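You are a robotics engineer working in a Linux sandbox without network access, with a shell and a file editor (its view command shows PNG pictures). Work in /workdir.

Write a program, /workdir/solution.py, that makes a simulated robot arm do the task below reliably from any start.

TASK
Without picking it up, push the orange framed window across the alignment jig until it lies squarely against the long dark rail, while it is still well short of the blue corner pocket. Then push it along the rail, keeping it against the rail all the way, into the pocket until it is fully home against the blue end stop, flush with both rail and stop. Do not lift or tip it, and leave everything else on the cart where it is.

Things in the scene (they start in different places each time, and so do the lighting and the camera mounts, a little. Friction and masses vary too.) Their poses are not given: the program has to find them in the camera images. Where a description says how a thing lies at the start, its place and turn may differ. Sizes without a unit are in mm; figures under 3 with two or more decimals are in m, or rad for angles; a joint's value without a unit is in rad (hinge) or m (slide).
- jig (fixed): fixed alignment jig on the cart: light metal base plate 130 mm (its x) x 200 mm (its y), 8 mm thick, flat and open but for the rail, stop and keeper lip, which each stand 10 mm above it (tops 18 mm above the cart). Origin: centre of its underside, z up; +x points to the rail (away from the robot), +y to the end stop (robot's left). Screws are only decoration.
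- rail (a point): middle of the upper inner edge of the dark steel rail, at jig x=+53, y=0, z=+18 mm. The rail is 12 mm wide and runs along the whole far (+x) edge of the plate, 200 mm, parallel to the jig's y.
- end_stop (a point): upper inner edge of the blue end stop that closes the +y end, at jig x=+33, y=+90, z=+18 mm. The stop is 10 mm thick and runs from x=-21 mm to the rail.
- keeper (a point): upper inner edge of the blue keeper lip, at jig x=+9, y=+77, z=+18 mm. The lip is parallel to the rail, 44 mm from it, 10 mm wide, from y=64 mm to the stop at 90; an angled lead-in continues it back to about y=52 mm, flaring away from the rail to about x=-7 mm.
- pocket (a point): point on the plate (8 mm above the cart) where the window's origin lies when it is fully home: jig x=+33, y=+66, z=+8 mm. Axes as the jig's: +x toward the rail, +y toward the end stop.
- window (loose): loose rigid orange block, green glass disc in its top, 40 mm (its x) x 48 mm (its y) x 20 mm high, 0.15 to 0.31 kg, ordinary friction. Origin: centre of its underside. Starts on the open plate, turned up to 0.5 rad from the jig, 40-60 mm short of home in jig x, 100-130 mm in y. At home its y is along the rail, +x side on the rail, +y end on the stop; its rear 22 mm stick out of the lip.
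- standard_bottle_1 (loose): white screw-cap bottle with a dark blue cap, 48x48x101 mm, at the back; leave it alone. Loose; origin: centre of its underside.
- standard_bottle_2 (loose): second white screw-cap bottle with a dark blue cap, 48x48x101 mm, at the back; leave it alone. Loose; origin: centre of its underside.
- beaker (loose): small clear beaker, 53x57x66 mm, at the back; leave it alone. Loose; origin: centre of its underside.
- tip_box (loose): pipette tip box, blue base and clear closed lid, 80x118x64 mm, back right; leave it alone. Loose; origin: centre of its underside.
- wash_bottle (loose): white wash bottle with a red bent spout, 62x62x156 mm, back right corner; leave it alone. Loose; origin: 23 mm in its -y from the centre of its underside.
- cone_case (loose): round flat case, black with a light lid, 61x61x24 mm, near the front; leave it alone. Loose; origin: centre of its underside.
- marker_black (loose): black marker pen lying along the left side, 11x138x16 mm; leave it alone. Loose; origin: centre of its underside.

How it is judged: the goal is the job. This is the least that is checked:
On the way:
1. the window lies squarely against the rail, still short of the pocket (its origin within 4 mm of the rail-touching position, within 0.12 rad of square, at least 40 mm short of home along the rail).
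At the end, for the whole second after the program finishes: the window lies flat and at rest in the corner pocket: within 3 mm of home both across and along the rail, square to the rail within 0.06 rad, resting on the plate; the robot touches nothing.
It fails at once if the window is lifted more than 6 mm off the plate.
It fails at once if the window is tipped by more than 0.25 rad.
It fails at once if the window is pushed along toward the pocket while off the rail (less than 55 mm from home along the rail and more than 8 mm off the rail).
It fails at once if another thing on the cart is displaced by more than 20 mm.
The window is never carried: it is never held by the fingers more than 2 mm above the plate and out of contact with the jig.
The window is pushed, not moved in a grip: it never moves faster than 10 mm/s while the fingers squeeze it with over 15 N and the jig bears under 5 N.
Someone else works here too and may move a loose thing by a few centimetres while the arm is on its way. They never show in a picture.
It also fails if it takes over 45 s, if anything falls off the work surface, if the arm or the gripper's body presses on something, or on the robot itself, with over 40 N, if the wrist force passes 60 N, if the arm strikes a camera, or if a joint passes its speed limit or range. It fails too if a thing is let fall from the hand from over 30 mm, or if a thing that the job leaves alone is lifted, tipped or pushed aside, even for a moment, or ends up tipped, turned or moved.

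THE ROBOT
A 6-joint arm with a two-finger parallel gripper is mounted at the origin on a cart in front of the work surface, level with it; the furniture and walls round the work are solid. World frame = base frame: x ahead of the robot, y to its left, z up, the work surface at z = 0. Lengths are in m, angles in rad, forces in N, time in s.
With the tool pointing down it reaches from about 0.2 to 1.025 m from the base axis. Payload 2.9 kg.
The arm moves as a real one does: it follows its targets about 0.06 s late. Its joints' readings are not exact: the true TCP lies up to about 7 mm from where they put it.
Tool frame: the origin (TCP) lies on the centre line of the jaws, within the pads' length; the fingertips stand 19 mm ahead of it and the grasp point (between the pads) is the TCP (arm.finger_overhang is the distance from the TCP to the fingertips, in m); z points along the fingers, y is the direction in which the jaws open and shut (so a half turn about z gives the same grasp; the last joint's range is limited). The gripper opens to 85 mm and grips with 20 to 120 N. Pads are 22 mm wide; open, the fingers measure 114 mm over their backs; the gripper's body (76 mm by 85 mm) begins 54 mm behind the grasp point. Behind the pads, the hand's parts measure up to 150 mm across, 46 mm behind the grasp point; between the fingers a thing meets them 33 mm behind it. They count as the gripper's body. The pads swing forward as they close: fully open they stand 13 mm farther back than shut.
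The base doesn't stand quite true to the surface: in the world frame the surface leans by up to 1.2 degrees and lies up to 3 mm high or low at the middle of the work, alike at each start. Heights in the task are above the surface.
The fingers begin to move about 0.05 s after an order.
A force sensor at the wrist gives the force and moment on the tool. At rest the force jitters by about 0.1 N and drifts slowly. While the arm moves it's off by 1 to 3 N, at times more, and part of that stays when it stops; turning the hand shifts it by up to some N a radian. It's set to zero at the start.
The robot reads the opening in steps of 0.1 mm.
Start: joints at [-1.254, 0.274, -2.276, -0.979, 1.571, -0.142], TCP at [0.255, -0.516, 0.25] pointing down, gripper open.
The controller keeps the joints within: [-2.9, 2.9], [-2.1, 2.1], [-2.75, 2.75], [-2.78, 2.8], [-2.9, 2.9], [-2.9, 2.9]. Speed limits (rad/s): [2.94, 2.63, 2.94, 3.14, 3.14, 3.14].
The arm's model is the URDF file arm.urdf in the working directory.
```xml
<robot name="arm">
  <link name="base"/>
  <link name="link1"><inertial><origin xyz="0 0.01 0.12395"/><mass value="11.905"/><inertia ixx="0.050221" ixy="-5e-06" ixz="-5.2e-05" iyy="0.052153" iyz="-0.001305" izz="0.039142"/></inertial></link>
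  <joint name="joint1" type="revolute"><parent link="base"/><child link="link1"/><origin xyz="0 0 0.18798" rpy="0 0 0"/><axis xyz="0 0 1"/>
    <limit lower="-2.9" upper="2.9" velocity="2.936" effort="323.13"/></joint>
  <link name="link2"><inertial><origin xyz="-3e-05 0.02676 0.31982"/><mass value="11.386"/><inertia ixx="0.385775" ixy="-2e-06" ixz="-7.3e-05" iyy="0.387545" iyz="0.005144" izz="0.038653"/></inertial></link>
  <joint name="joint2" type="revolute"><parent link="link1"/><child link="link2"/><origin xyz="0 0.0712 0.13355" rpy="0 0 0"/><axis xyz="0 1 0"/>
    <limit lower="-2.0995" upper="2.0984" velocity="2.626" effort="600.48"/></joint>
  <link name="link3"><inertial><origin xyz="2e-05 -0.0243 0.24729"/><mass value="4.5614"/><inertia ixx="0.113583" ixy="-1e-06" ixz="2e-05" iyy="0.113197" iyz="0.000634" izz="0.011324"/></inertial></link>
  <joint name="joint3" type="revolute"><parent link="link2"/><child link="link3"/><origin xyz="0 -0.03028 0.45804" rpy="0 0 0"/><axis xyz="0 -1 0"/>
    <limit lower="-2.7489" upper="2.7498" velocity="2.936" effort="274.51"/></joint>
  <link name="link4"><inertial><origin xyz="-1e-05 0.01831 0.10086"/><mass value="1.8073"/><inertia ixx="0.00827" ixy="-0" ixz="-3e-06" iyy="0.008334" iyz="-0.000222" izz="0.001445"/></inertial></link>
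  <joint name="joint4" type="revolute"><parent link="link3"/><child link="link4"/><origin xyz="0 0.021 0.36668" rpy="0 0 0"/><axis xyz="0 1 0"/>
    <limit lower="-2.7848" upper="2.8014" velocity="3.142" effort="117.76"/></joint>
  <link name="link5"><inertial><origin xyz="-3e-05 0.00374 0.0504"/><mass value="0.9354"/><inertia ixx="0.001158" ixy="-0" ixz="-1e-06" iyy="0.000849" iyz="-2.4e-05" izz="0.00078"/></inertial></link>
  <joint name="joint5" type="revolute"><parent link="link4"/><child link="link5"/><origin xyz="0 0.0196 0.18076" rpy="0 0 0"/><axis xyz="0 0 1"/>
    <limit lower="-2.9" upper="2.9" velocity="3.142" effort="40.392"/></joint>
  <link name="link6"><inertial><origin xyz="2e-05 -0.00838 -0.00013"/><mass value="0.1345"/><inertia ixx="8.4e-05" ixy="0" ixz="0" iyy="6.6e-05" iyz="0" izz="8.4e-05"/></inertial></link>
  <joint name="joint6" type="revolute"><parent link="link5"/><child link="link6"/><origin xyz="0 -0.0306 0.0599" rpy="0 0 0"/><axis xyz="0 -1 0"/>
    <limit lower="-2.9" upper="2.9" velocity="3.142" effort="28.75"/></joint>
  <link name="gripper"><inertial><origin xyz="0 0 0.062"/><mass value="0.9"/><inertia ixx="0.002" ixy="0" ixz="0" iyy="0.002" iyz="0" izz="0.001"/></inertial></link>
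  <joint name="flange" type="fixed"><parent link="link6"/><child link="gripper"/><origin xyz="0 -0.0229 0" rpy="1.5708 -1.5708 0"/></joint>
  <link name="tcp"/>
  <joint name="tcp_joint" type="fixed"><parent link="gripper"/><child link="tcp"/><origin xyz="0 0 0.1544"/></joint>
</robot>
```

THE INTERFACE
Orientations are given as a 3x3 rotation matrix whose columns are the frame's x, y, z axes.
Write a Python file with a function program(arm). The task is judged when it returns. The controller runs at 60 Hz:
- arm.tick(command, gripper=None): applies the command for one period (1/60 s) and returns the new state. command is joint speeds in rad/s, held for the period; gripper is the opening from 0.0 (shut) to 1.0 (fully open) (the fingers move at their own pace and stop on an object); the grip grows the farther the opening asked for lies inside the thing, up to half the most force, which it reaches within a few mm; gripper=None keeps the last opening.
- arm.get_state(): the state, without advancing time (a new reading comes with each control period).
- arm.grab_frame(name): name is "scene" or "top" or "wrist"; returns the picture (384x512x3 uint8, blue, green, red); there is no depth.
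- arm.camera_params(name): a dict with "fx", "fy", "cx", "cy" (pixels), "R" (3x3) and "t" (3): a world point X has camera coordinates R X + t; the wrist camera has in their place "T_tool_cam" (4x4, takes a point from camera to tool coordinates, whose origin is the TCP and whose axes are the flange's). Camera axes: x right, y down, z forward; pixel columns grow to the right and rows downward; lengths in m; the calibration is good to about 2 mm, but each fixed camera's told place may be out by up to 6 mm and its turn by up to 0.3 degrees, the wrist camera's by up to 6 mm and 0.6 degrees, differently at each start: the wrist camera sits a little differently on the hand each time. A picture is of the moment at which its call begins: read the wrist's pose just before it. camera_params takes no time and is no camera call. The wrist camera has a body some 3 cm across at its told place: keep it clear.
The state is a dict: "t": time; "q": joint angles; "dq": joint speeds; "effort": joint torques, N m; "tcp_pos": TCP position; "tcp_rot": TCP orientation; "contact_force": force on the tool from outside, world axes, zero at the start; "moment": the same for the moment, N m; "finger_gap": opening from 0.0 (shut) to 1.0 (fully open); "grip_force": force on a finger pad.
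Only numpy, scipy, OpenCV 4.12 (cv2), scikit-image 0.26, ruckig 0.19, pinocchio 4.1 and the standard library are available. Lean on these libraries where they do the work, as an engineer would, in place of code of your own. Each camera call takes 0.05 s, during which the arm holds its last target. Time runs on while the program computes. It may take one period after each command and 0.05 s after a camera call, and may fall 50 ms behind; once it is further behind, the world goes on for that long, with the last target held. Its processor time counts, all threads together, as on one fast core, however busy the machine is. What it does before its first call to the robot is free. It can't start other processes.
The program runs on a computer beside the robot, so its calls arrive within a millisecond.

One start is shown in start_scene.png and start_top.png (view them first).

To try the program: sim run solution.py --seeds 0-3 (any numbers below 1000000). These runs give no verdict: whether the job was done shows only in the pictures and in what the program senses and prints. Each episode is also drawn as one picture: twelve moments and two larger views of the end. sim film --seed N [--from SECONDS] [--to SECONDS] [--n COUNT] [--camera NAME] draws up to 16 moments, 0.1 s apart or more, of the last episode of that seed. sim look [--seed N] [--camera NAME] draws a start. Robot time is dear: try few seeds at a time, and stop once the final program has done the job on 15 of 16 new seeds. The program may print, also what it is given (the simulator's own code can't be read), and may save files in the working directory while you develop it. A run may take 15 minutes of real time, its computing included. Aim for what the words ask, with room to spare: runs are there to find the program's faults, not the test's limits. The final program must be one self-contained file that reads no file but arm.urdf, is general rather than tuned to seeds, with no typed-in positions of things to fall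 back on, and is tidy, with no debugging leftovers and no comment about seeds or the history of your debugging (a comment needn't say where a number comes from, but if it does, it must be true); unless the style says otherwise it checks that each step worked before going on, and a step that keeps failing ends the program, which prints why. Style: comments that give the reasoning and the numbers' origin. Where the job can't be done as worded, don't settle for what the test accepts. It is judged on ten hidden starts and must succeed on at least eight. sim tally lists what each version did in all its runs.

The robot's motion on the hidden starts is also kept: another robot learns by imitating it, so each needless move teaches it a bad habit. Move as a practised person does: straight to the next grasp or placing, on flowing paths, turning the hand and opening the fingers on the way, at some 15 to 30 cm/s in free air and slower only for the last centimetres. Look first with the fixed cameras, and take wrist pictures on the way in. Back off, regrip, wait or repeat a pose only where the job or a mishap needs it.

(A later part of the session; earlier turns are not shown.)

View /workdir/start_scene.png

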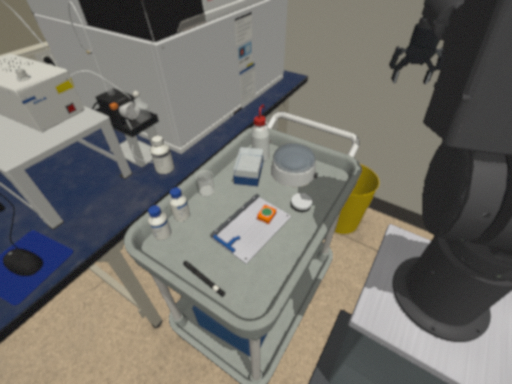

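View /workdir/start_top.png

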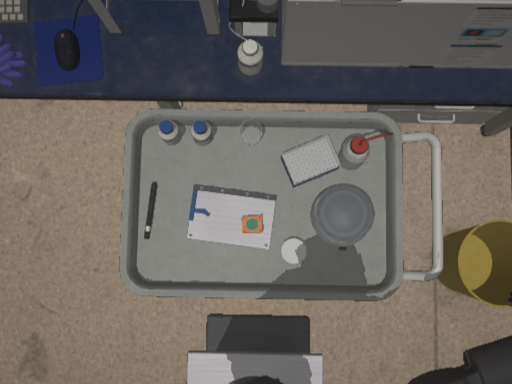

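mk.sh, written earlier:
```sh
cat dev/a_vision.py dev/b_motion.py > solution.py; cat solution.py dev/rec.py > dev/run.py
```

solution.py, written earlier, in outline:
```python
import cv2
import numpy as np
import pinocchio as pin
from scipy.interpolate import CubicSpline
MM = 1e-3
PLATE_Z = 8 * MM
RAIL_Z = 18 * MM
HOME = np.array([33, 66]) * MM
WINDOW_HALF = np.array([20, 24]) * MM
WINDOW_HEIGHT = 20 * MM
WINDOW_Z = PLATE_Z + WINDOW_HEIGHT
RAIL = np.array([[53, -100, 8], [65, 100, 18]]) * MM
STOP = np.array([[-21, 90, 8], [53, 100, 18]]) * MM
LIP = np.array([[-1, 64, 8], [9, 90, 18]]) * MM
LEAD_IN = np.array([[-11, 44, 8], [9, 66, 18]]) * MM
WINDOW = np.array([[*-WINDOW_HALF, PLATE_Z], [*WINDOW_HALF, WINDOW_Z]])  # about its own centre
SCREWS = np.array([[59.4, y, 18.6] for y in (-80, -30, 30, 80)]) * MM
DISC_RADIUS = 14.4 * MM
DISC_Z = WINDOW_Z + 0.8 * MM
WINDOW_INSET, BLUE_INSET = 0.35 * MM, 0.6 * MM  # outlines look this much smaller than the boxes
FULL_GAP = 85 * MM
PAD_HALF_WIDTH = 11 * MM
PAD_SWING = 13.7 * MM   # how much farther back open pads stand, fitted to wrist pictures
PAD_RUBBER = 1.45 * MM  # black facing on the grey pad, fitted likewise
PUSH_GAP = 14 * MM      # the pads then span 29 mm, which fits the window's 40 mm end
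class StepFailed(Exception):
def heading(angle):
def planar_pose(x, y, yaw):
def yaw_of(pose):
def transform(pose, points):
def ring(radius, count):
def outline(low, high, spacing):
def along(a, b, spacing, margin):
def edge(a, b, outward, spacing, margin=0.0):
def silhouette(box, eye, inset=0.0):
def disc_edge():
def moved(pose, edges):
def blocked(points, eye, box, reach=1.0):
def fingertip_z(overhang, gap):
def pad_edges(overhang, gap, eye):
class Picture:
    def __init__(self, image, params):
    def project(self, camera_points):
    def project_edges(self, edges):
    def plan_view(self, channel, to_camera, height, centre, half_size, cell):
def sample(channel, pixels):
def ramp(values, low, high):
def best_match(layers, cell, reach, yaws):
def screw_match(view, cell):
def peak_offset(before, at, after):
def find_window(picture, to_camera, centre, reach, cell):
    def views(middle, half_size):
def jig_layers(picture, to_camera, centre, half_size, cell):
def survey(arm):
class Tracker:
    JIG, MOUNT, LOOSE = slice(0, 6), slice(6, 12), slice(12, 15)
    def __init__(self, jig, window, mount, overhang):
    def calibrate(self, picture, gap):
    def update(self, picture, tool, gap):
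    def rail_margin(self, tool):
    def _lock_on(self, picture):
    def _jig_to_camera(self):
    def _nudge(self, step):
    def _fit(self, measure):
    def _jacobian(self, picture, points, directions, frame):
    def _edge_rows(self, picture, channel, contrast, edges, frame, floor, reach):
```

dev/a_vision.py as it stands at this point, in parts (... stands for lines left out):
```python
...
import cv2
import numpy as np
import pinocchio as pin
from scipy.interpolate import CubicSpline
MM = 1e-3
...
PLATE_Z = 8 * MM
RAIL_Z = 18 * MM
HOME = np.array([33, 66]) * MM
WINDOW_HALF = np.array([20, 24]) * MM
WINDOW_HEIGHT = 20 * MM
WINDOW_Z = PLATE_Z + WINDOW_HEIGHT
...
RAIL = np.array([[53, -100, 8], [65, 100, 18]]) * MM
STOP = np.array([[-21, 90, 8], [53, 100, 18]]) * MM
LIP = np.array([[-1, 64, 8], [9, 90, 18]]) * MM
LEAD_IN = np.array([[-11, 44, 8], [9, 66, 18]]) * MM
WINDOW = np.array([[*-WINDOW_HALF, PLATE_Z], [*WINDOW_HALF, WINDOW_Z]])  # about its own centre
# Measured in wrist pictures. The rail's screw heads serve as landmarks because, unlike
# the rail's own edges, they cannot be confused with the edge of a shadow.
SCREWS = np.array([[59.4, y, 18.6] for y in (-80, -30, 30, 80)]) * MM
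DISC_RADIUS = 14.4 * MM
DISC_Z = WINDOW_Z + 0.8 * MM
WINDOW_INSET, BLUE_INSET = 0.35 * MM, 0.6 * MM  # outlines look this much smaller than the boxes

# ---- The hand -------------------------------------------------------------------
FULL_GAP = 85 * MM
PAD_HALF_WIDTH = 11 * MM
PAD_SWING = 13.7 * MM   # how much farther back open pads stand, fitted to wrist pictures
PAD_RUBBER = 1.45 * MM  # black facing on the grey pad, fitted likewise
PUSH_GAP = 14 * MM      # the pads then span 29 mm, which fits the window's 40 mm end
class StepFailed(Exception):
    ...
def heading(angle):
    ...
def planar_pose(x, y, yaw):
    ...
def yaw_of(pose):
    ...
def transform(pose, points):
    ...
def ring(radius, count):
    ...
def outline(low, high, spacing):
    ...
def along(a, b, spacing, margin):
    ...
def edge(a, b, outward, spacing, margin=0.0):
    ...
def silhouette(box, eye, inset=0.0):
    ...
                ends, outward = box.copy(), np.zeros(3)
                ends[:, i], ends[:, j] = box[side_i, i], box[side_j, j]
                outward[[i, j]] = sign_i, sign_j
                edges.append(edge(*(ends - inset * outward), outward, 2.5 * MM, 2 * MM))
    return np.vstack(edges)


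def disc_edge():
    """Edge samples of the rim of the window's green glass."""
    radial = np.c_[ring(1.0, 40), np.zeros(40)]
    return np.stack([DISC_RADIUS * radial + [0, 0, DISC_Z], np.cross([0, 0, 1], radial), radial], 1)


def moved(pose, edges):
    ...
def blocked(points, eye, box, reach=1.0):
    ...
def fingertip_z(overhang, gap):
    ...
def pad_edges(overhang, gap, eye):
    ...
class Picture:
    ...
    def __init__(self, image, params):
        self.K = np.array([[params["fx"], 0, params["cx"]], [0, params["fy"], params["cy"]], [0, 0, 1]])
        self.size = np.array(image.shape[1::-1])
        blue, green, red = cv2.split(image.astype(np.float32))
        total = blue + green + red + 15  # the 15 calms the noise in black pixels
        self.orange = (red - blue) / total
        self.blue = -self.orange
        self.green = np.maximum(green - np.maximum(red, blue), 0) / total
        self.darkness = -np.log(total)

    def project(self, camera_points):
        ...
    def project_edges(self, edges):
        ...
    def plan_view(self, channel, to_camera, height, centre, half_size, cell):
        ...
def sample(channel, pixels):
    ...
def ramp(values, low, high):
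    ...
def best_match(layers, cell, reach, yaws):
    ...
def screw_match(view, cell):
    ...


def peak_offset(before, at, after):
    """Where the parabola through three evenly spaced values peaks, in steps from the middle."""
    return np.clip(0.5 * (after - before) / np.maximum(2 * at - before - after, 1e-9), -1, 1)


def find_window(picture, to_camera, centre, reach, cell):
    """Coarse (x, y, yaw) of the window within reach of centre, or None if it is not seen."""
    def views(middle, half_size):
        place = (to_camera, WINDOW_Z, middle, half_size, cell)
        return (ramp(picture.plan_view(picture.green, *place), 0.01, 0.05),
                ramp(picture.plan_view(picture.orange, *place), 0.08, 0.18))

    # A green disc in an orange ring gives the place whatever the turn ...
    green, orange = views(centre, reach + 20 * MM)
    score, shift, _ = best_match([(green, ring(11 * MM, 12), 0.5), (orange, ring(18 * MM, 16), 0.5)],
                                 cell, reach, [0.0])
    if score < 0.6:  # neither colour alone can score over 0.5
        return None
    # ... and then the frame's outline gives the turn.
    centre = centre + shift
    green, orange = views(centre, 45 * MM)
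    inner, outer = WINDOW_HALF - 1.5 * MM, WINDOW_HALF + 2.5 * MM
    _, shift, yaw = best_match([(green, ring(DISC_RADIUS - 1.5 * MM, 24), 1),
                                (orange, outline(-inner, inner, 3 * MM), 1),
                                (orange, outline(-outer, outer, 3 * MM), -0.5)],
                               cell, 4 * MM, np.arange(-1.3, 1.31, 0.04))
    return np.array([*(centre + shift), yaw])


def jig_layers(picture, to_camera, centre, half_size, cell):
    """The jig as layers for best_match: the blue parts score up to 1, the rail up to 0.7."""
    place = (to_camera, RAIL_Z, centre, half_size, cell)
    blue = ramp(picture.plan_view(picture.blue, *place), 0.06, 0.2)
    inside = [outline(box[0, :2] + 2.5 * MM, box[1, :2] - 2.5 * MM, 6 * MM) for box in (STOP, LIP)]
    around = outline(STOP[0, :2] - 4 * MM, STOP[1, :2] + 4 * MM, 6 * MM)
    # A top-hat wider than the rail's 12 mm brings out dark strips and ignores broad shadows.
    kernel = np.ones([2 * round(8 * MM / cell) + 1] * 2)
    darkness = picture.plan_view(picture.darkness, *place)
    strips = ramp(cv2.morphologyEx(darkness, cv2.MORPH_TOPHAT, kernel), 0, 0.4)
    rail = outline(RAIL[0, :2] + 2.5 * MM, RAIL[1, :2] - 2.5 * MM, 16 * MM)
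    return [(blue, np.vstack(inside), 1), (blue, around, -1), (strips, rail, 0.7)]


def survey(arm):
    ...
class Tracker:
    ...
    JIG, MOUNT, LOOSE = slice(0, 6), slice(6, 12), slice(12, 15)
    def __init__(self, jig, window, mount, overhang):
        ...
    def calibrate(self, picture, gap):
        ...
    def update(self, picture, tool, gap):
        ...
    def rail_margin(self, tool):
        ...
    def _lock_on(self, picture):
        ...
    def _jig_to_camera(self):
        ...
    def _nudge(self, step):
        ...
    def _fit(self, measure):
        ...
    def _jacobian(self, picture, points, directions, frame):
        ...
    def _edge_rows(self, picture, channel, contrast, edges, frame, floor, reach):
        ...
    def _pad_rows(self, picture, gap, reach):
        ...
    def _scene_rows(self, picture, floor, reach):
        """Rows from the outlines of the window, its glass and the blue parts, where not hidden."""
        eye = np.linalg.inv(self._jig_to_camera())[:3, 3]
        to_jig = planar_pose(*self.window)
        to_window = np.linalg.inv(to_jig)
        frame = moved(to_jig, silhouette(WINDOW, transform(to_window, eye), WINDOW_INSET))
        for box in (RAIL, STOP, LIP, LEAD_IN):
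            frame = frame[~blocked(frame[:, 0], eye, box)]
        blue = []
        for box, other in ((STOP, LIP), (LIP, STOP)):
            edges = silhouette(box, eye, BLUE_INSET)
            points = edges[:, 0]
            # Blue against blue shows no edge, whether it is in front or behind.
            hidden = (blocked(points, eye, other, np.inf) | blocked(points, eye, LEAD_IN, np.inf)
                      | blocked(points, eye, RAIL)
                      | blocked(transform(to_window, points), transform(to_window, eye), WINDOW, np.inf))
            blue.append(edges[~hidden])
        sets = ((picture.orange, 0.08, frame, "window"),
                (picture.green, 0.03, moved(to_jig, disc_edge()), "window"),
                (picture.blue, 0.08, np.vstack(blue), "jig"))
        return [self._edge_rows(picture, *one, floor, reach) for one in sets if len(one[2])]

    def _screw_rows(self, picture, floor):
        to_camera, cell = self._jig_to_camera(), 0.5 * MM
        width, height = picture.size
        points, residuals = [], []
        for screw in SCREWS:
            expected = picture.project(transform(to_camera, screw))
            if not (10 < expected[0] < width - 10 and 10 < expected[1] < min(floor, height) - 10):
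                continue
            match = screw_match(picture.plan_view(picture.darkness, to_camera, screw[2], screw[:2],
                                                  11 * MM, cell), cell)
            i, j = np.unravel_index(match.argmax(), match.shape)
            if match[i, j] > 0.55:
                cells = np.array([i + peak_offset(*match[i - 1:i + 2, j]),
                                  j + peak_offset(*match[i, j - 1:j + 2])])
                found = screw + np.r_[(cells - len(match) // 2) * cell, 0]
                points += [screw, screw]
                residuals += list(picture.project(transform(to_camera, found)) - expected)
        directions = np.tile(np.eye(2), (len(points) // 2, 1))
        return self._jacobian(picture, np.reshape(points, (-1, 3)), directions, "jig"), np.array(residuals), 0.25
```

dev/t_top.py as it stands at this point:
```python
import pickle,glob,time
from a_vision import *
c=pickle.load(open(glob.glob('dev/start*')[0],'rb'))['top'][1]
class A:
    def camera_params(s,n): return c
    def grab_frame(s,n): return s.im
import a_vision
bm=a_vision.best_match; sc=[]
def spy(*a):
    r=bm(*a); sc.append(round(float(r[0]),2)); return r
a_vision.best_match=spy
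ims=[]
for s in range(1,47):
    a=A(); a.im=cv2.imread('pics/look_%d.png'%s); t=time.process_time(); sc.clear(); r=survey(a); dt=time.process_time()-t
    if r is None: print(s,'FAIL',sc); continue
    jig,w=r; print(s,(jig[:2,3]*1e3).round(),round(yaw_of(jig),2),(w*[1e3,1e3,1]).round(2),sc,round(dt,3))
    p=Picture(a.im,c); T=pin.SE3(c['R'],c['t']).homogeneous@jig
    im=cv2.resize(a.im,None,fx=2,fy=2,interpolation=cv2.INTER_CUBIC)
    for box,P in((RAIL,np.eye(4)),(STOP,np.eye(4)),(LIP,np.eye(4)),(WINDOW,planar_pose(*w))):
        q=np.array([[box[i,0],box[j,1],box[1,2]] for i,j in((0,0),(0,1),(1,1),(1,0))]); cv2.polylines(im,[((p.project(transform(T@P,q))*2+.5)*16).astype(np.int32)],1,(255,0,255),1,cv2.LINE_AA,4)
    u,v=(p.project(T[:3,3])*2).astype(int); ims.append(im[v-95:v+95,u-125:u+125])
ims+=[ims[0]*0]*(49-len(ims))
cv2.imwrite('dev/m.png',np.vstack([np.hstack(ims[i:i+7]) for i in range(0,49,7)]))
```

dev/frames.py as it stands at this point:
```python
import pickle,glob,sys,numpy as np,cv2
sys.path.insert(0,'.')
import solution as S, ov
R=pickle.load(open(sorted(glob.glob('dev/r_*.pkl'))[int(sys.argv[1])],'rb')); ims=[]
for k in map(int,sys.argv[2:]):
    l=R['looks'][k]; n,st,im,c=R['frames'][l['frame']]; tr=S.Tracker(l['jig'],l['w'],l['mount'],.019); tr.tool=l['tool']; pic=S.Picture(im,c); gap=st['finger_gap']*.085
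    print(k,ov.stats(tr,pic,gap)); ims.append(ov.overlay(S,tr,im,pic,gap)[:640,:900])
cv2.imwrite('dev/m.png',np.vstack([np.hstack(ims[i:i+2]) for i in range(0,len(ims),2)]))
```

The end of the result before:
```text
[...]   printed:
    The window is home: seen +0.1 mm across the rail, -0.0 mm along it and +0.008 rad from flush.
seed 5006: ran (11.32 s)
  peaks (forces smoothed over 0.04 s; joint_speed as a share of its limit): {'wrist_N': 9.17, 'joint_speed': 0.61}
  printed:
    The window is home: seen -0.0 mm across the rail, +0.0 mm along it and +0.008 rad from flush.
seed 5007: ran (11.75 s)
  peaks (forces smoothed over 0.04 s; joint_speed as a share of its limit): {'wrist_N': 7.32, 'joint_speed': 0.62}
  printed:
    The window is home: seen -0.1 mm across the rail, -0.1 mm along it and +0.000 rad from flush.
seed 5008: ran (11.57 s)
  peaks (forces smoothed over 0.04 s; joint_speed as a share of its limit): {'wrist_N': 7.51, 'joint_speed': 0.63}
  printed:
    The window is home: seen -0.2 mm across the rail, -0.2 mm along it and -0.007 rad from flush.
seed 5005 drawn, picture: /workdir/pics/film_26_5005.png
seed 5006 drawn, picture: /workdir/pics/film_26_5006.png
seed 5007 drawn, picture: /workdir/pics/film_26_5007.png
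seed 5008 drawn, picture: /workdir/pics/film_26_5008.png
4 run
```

```bash
cd /workdir; sim look --seed 5002 --camera scene; cp pics/look_5002.png dev/s5002.png; sim look --seed 5002 --camera top; python3 -c "
import cv2,numpy as np
a=cv2.imread('pics/look_5002.png');b=cv2.imread('dev/s5002.png')
cv2.imwrite('dev/m.png',np.hstack([cv2.resize(x,None,fx=2,fy=2,interpolation=cv2.INTER_CUBIC) for x in(a,b)]))"
```

View /workdir/dev/m.png

```text
picture: /workdir/pics/look_47.png
picture: /workdir/pics/look_48.png
cp: cannot stat 'pics/look_5002.png': No such file or directory
[ WARN:0@0.019] global loadsave.cpp:275 findDecoder imread_('pics/look_5002.png'): can't open/read file: check file path/integrity
[ WARN:0@0.019] global loadsave.cpp:275 findDecoder imread_('dev/s5002.png'): can't open/read file: check file path/integrity
Traceback (most recent call last):
  File "<string>", line 4, in <module>
    cv2.imwrite('dev/m.png',np.hstack([cv2.resize(x,None,fx=2,fy=2,interpolation=cv2.INTER_CUBIC) for x in(a,b)]))
                                       ~~~~~~~~~~^^^^^^^^^^^^^^^^^^^^^^^^^^^^^^^^^^^^^^^^^^^^^^^^
cv2.error: OpenCV(4.12.0) /io/opencv/modules/imgproc/src/resize.cpp:4208: error: (-215:Assertion failed) !ssize.empty() in function 'resize'
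```

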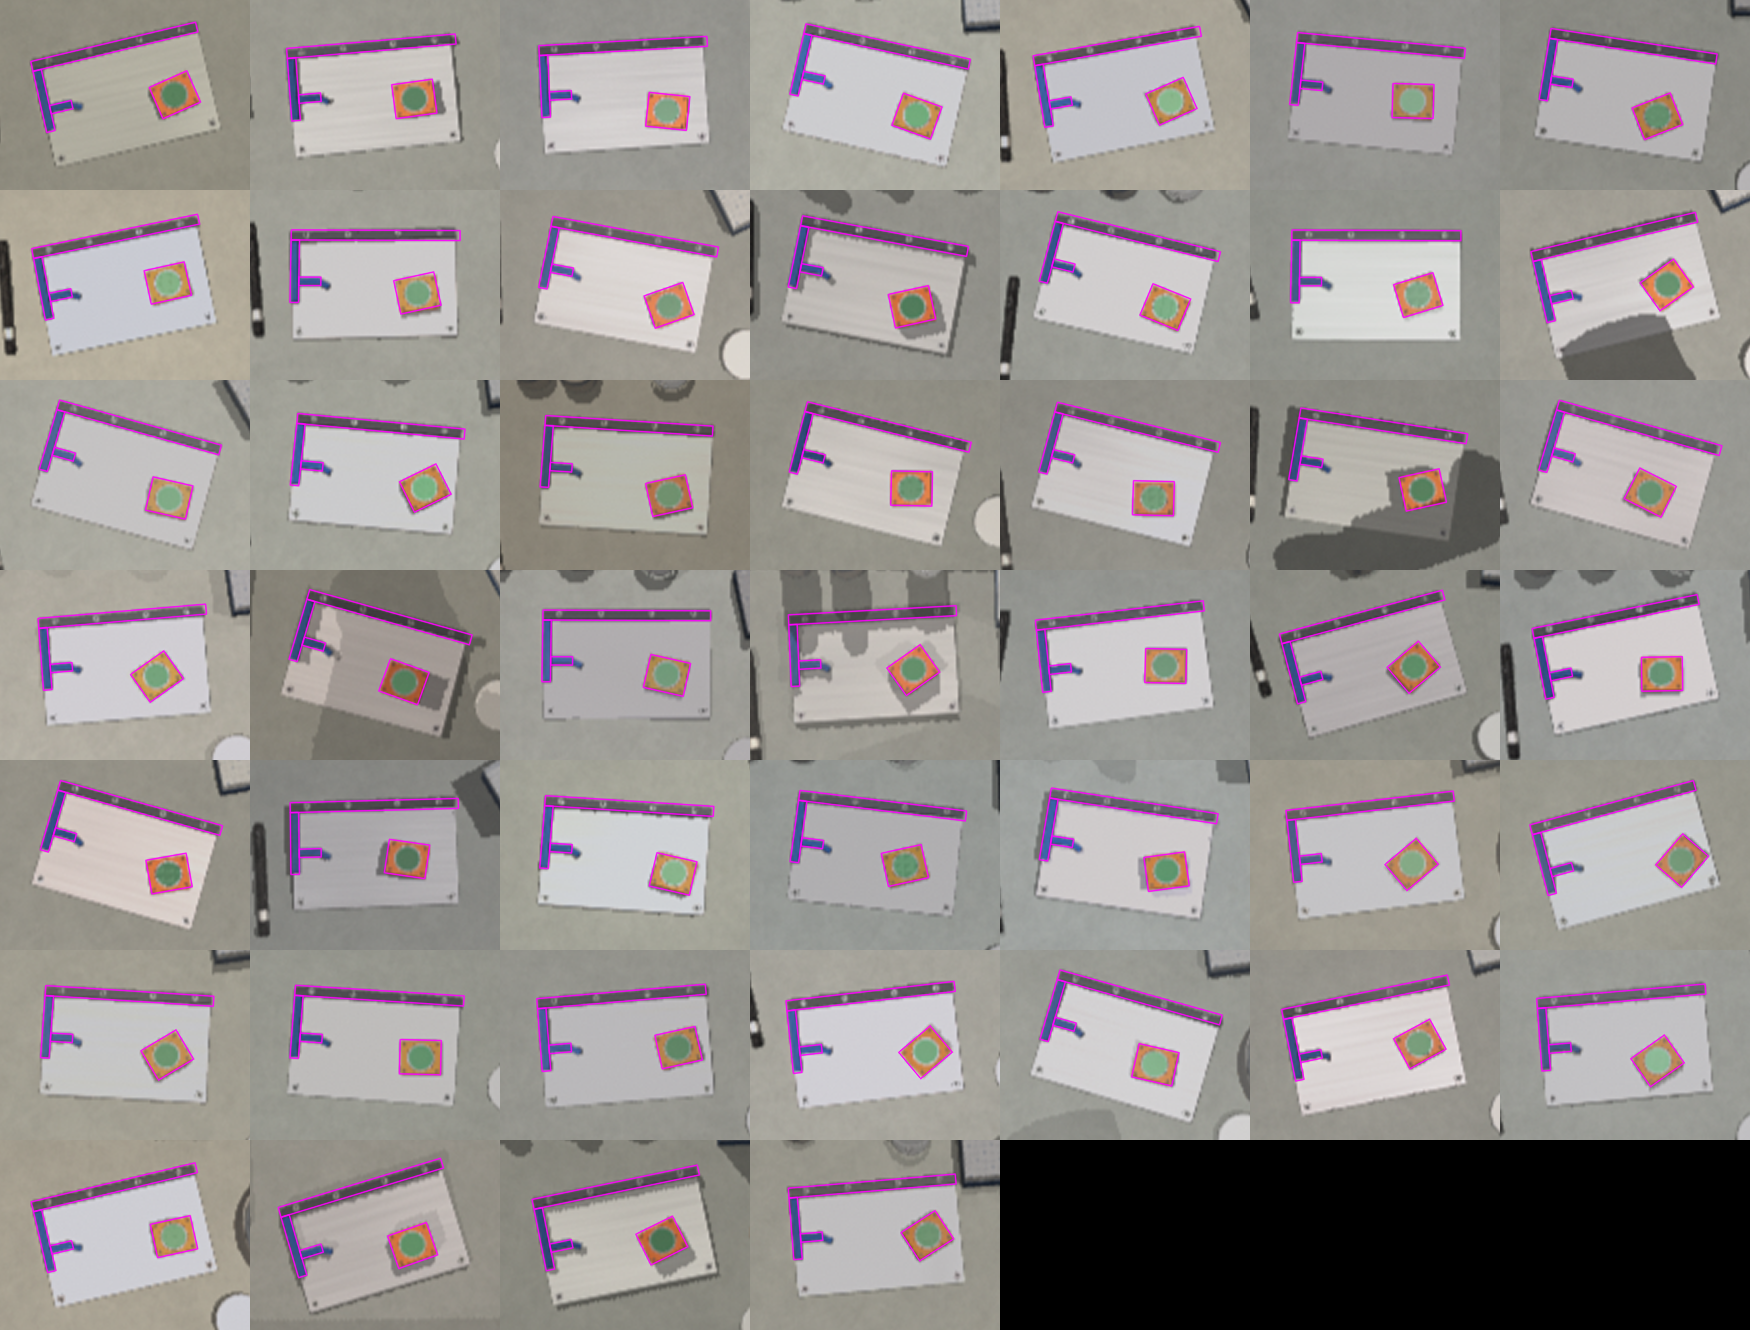

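```bash
cd /workdir; python3 -c "
import cv2,numpy as np
a=cv2.imread('pics/look_48.png');b=cv2.imread('pics/look_47.png')
cv2.imwrite('dev/m.png',np.hstack([cv2.resize(x,None,fx=2,fy=2,interpolation=cv2.INTER_CUBIC) for x in(a,b)]))"
```

View /workdir/dev/m.png

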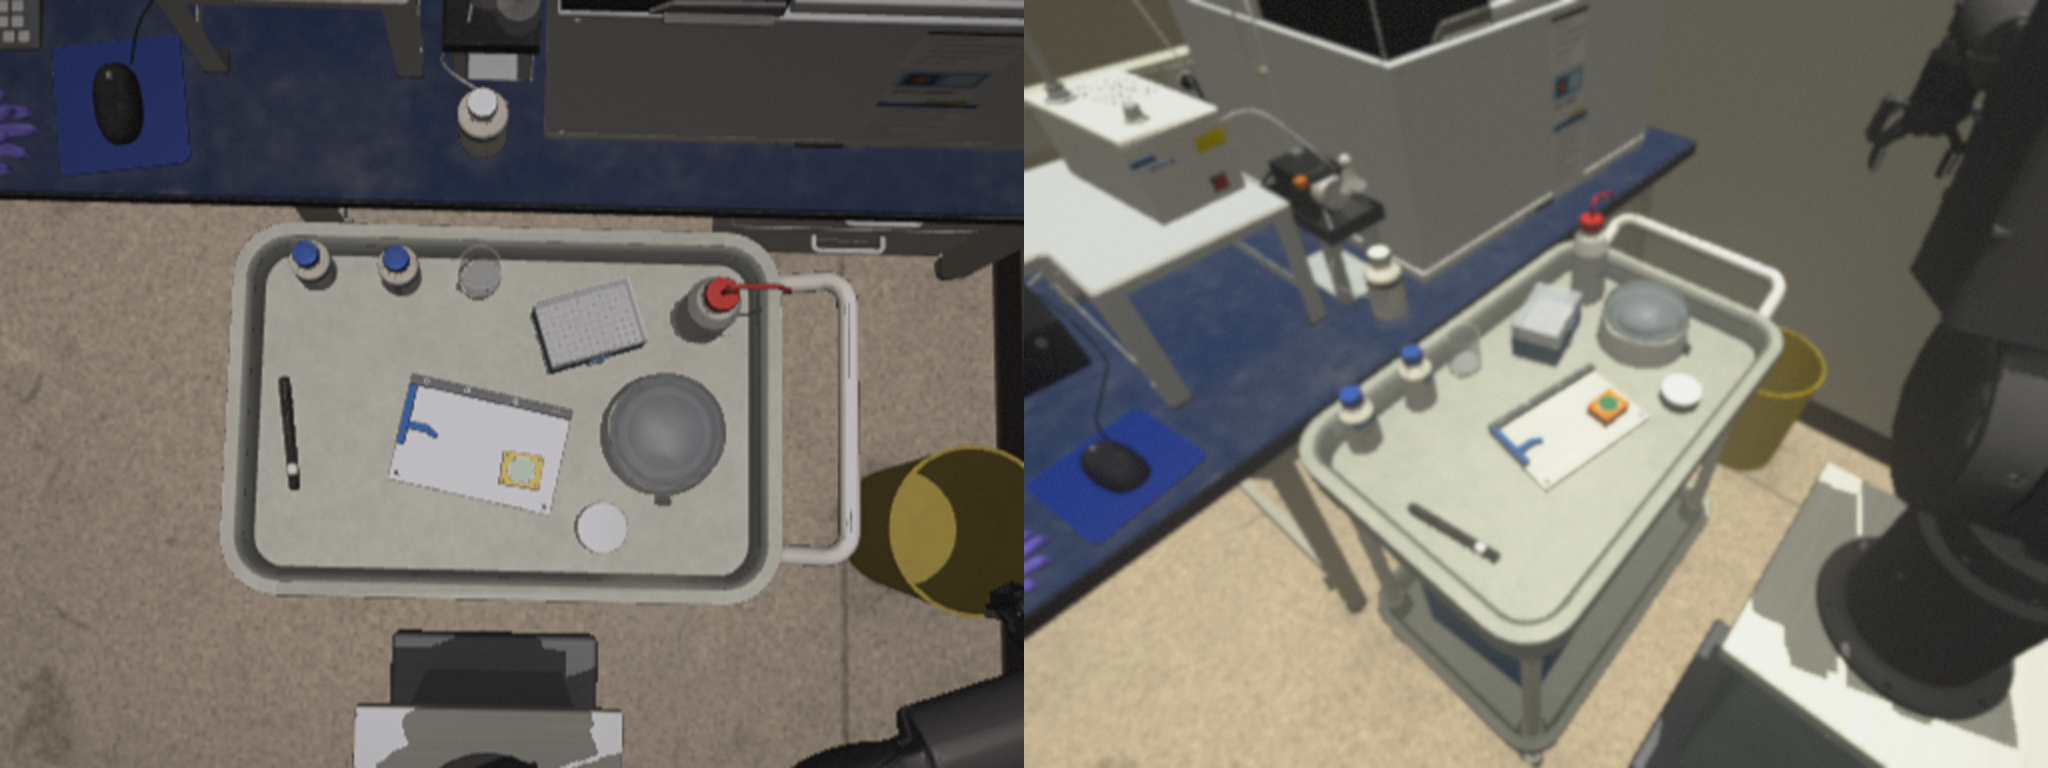

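```bash
cd /workdir; for s in $(seq 200 319); do sim look --seed $s --camera top >/dev/null; done; python3 - <<'E'
import cv2,numpy as np
np.set_printoptions(linewidth=220)
a=cv2.imread('pics/look_48.png').astype(float); r=a[235,246:276]; print(r.astype(int).T); t=r.sum(1)+15
print(((r[:,2]-r[:,0])/t*100).round().astype(int)); print(((r[:,1]-r[:,[0,2]].max(1))/t*100).round().astype(int))
r=a[226,246:276]; print(((r[:,2]-r[:,0])/(r.sum(1)+15)*100).round().astype(int))
E
ls pics/look* | wc -l
```

```text
[[191 191 193 190  99  96  94  96 178 171 167 167 166 167 167 166 166 167 167 166 156 125 100  94 104 183 192 190 191 190]
 [187 187 188 185 118 164 167 145 181 179 178 178 177 177 177 177 177 177 178 176 164 167 168 166 145 181 188 187 187 187]
 [189 189 189 188 154 183 185 159 179 170 167 168 167 168 168 168 167 167 167 165 159 178 186 187 185 188 189 189 189 188]]
[ 0  0 -1  0 14 19 20 15  0  0  0  0  0  0  0  0  0  0  0  0  1 11 18 20 18  1 -1  0  0  0]
[-1 -1 -1 -1 -9 -4 -4 -3  0  1  2  2  2  2  2  2  2  2  2  2  1 -2 -4 -5 -9 -1 -1 -1 -1 -1]
[ 0  0  0  0 -1  2 17 17 19 16 12 11  9  9  8  8  4  2  0  0  0  0  0  0  0  0  0  0  0  0]
168
```

```bash
cd /workdir; python3 - <<'E'
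def rep(a,b):
    global s
    assert a in s,a
    s=s.replace(a,b)
def sub(a,b,new):
    global s
    i=s.index(a); j=s.index(b,i); s=s[:i]+new+s[j:]
s=open('dev/a_vision.py').read()
rep("DISC_RADIUS = 14.4 * MM\nDISC_Z = WINDOW_Z + 0.8 * MM\n","OPENING_RADIUS = 16.3 * MM  # where the orange frame meets the glass's grey bezel\nOPENING_Z = WINDOW_Z + 0.4 * MM\n")
sub("def disc_edge","def moved",'''def opening_edge():
    """Edge samples of the round opening in the window's frame."""
    radial = np.c_[ring(1.0, 40), np.zeros(40)]
    return np.stack([OPENING_RADIUS * radial + [0, 0, OPENING_Z], np.cross([0, 0, 1], radial), -radial], 1)


''')
rep("        self.green = np.maximum(green - np.maximum(red, blue), 0) / total\n","")
rep("self.orange = (red - blue) / total\n        self.blue = -self.orange","self.orange = np.maximum(red - blue, 0) / total\n        self.blue = (blue - red) / total")
sub("def find_window","def jig_layers",'''def find_window(picture, to_camera, centre, reach, cell):
    """Coarse (x, y, yaw) of the window within reach of centre, or None if it is not seen.

    Only the orange frame is used: glare can bleach the green glass to grey.
    """
    def view(middle, half_size):
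        return ramp(picture.plan_view(picture.orange, to_camera, WINDOW_Z, middle, half_size, cell), 0, 0.25)

    # A ring that is more orange than its middle and its surroundings gives the place ...
    orange = view(centre, reach + 40 * MM)
    score, shift, _ = best_match([(orange, ring(19 * MM, 16), 1), (orange, ring(11 * MM, 8), -0.6),
                                  (orange, ring(36 * MM, 12), -0.6)], cell, reach, [0.0])
    if score < 0.3:
        return None
    # ... and then the frame's outline gives the turn.
    centre = centre + shift
    orange = view(centre, 45 * MM)
    inner, outer = WINDOW_HALF - 1.5 * MM, WINDOW_HALF + 2.5 * MM
    _, shift, yaw = best_match([(orange, ring(OPENING_RADIUS - 1.5 * MM, 24), -1),
                                (orange, outline(-inner, inner, 3 * MM), 1),
                                (orange, outline(-outer, outer, 3 * MM), -0.5)],
                               cell, 4 * MM, np.arange(-1.3, 1.31, 0.04))
    return np.array([*(centre + shift), yaw])


''')
rep("outlines of the window, its glass and the blue parts","outlines of the window's frame and the blue parts")
sub("        sets = ((picture.orange","    def _screw_rows",'''        frame = np.vstack([frame, moved(to_jig, opening_edge())])
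        return [self._edge_rows(picture, channel, 0.06, edges, name, floor, reach)
                for channel, edges, name in ((picture.orange, frame, "window"), (picture.blue, np.vstack(blue), "jig"))
                if len(edges)]

''')
rep('''        return [self._edge_rows(picture, channel, 0.06, edges, name, floor, reach)
                for channel, edges, name in ((picture.orange, frame, "window"), (picture.blue, np.vstack(blue), "jig"))
                if len(edges)]
''','''        sets = ((picture.orange, frame, "window"), (picture.blue, np.vstack(blue), "jig"))
        return [self._edge_rows(picture, channel, 0.06, edges, name, floor, reach)
                for channel, edges, name in sets if len(edges)]
''')
open('dev/a_vision.py','w').write(s)
s=open('dev/t_top.py').read()
s=s.replace("range(1,47)","[*range(1,47),*range(48,169)]").replace("ims.append(im[","ims.append((sc[0],s,im[").replace("u+125])","u+125]))").replace("ims+=[ims[0]*0]*(49-len(ims))","ims=[x[2] for x in sorted(ims,key=lambda x:x[:2])[:49]]")
s=s.replace("jig,w=r; print(","jig,w=r; ALL.append([s,*sc,*w*[1e3,1e3,1]]); (lambda *a:0)(").replace("ims=[]\n","ims=[];ALL=[]\n")+"\nnp.set_printoptions(precision=2,suppress=True);ALL=np.array(ALL);print(len(ALL));print(np.percentile(ALL,[0,2,50,98,100],axis=0));print(ALL[ALL[:,1].argsort()[:5]]);print(ALL[ALL[:,3].argsort()[:5]])\n"
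open('dev/t_top.py','w').write(s)
E
sed -i 's/V.disc_edge/V.opening_edge/' dev/ov.py; sh dev/mk.sh; python3 dev/t_top.py
cat > dev/cal.py <<'E'
import pickle,glob,sys,numpy as np
sys.path.insert(0,'.')
import solution as S
# opening radius/height against the poses that the earlier glass-based fit produced
A=[];b=[]
for f in sorted(glob.glob('dev/r_*.pkl'))[4:10]:
    R=pickle.load(open(f,'rb'))
    for l in R['looks'][2:]:
        if not l['ok']: continue
        n,st,im,c=R['frames'][l['frame']]; tr=S.Tracker(l['jig'],l['w'],l['mount'],.019); tr.tool=l['tool']; pic=S.Picture(im,c)
        keep={}; J=tr._jacobian
        def jac(p,P,N,fr): keep['P']=P; return J(p,P,N,fr)
        tr._jacobian=jac; j,r,_=tr._edge_rows(pic,pic.orange,.06,S.moved(S.planar_pose(*l['w']),S.opening_edge()),'window',235,4)
        rad=keep['P'][:,:2]-l['w'][:2]; rad/=np.linalg.norm(rad,axis=1)[:,None]; A.append(np.c_[(j[:,:2]*rad).sum(1),j[:,2]]); b.append(r)
A=np.vstack(A);b=np.concatenate(b); x=np.linalg.lstsq(A,b,rcond=None)[0]; print('dr,dz mm',x*1e3,'rms px',(b-A@x).std())
E
python3 dev/cal.py
```

View /workdir/dev/m.png

```text
167
[[  1.     0.61   0.31   0.98 -28.12 -62.92  -0.35]
 [  4.32   0.73   0.4    1.23 -24.   -60.33  -0.26]
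 [ 85.     0.9    0.56   1.56 -15.2  -46.56   0.17]
 [164.68   0.96   0.71   1.64  -5.33 -34.76   0.72]
 [168.     0.96   0.77   1.65  -4.01 -33.68   0.8 ]]
[[ 68.     0.61   0.31   1.4  -20.05 -37.76  -0.08]
 [ 48.     0.66   0.39   1.54 -18.21 -51.81   0.02]
 [167.     0.68   0.43   1.52 -15.75 -45.03   0.22]
 [110.     0.71   0.52   1.39 -20.31 -48.78   0.1 ]
 [ 15.     0.76   0.52   1.58 -13.12 -57.58   0.05]]
[[145.     0.85   0.48   0.98 -16.26 -51.34   0.26]
 [ 75.     0.78   0.46   1.15 -13.63 -54.35  -0.23]
 [147.     0.86   0.54   1.2  -15.77 -47.62   0.02]
 [ 69.     0.85   0.53   1.22  -5.72 -57.96   0.72]
 [ 35.     0.85   0.48   1.24 -22.85 -60.08   0.59]]
dr,dz mm [-0.00527602 -0.09686611] rms px 0.4547884743213261
```

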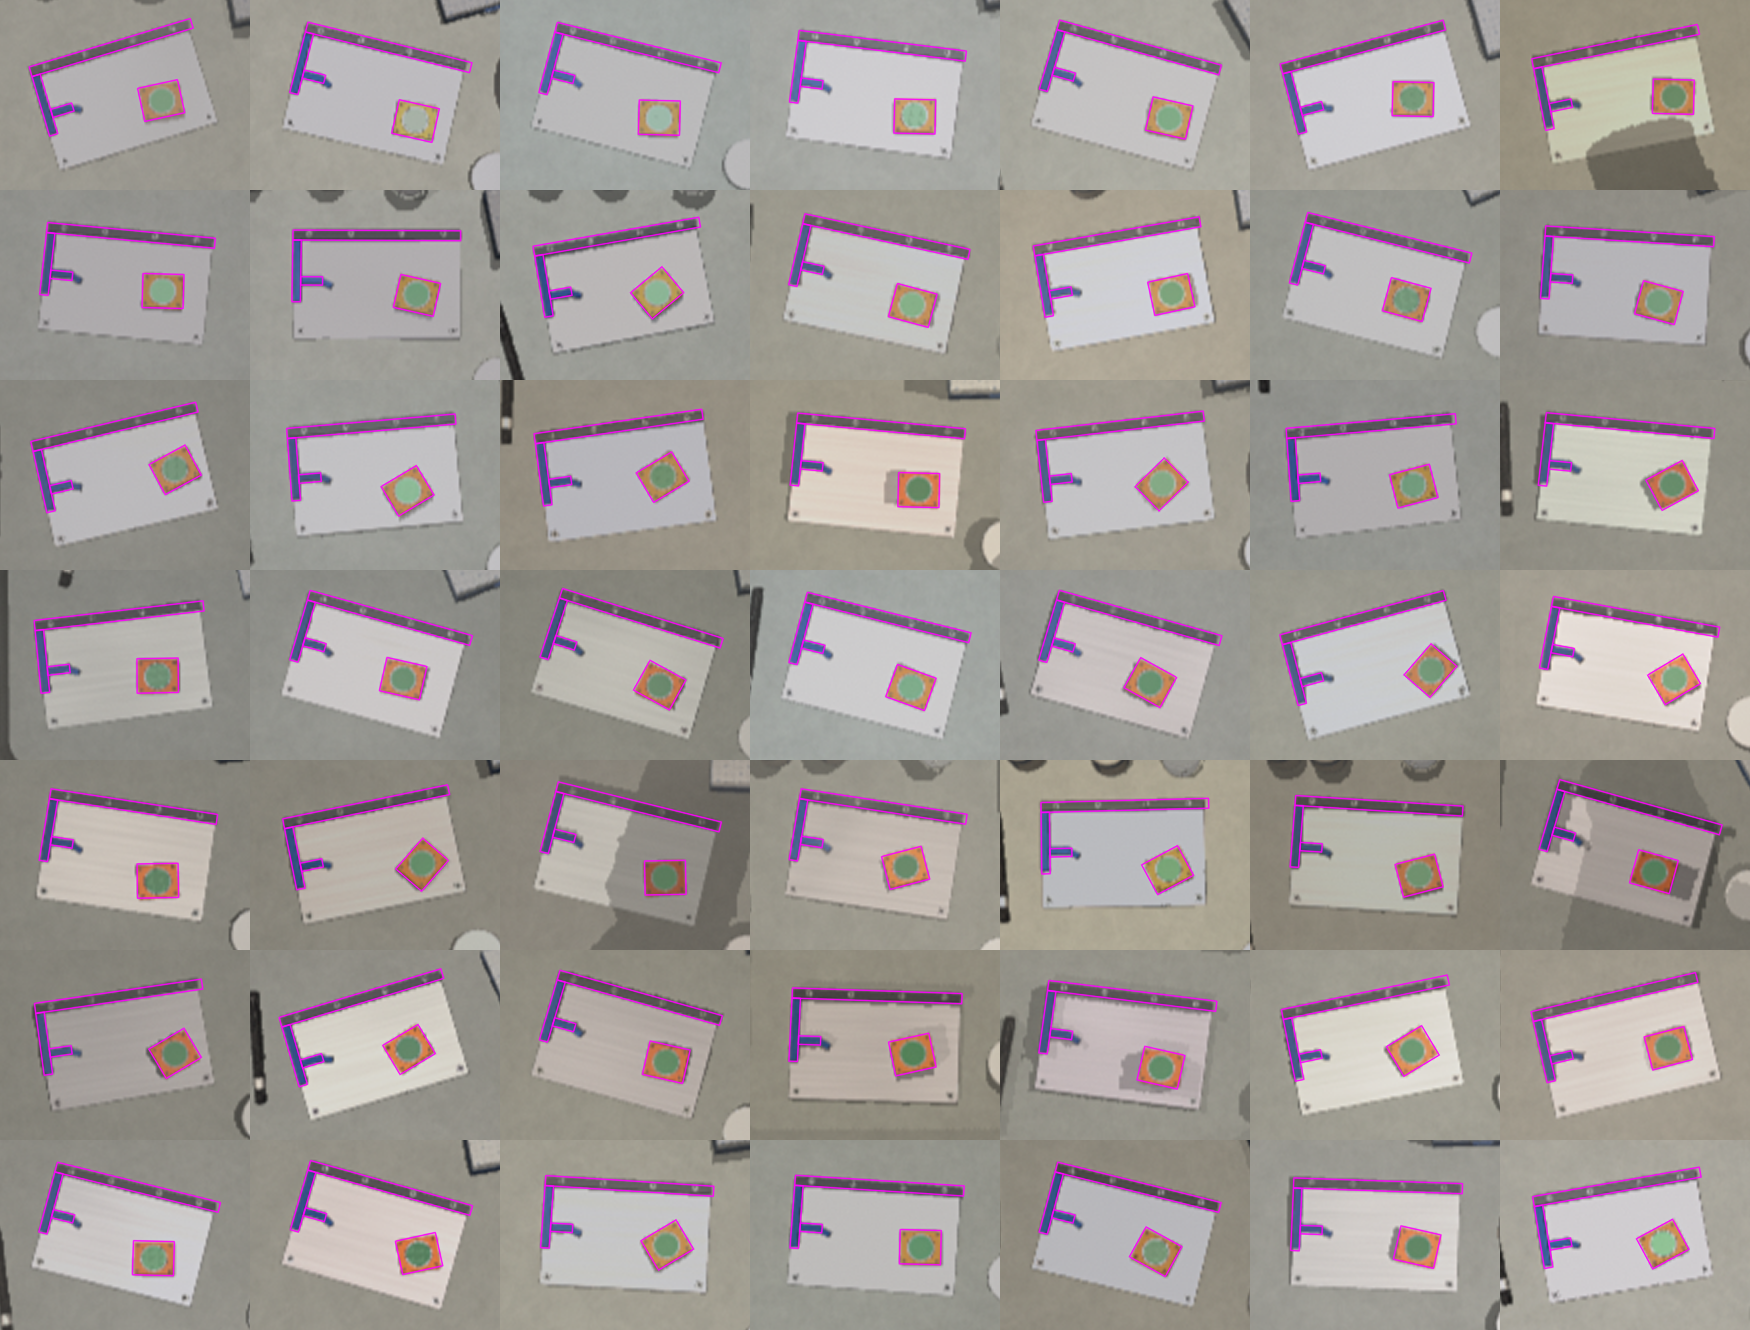

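```bash
cd /workdir; echo "print(ALL[ALL[:,6].argsort()[-8:]])" >> dev/t_top.py; python3 dev/t_top.py | tail -8; python3 - <<'E'
import cv2,numpy as np
cv2.imwrite('dev/m.png',np.hstack([cv2.resize(cv2.imread('pics/look_%d.png'%i)[130:300,130:350],None,fx=4,fy=4,interpolation=cv2.INTER_CUBIC) for i in(145,75)]))
for i in(145,75,147):
    a=cv2.imread('pics/look_%d.png'%i).astype(float)[150:280,140:250]; b=(a[...,0]-a[...,2])/(a.sum(2)+15); print(np.median(b),np.sort(b.ravel())[[-20,-80,-150]])
E
```

View /workdir/dev/m.png

```text
[[ 77.     0.88   0.62   1.48 -10.33 -52.13   0.69]
 [127.     0.94   0.65   1.58 -19.35 -36.41   0.69]
 [ 97.     0.88   0.53   1.54 -13.55 -38.94   0.69]
 [104.     0.89   0.51   1.57 -11.26 -41.68   0.71]
 [ 69.     0.85   0.53   1.22  -5.72 -57.96   0.72]
 [105.     0.9    0.64   1.63 -24.   -54.     0.74]
 [ 73.     0.9    0.45   1.34  -9.44 -45.55   0.74]
 [ 72.     0.9    0.37   1.48 -19.79 -37.53   0.8 ]]
-0.0364963503649635 [0.17582418 0.1618705  0.08843537]
-0.05647058823529412 [0.16955017 0.15438596 0.07823129]
-0.0423728813559322 [0.1630094  0.15555556 0.09970674]
```

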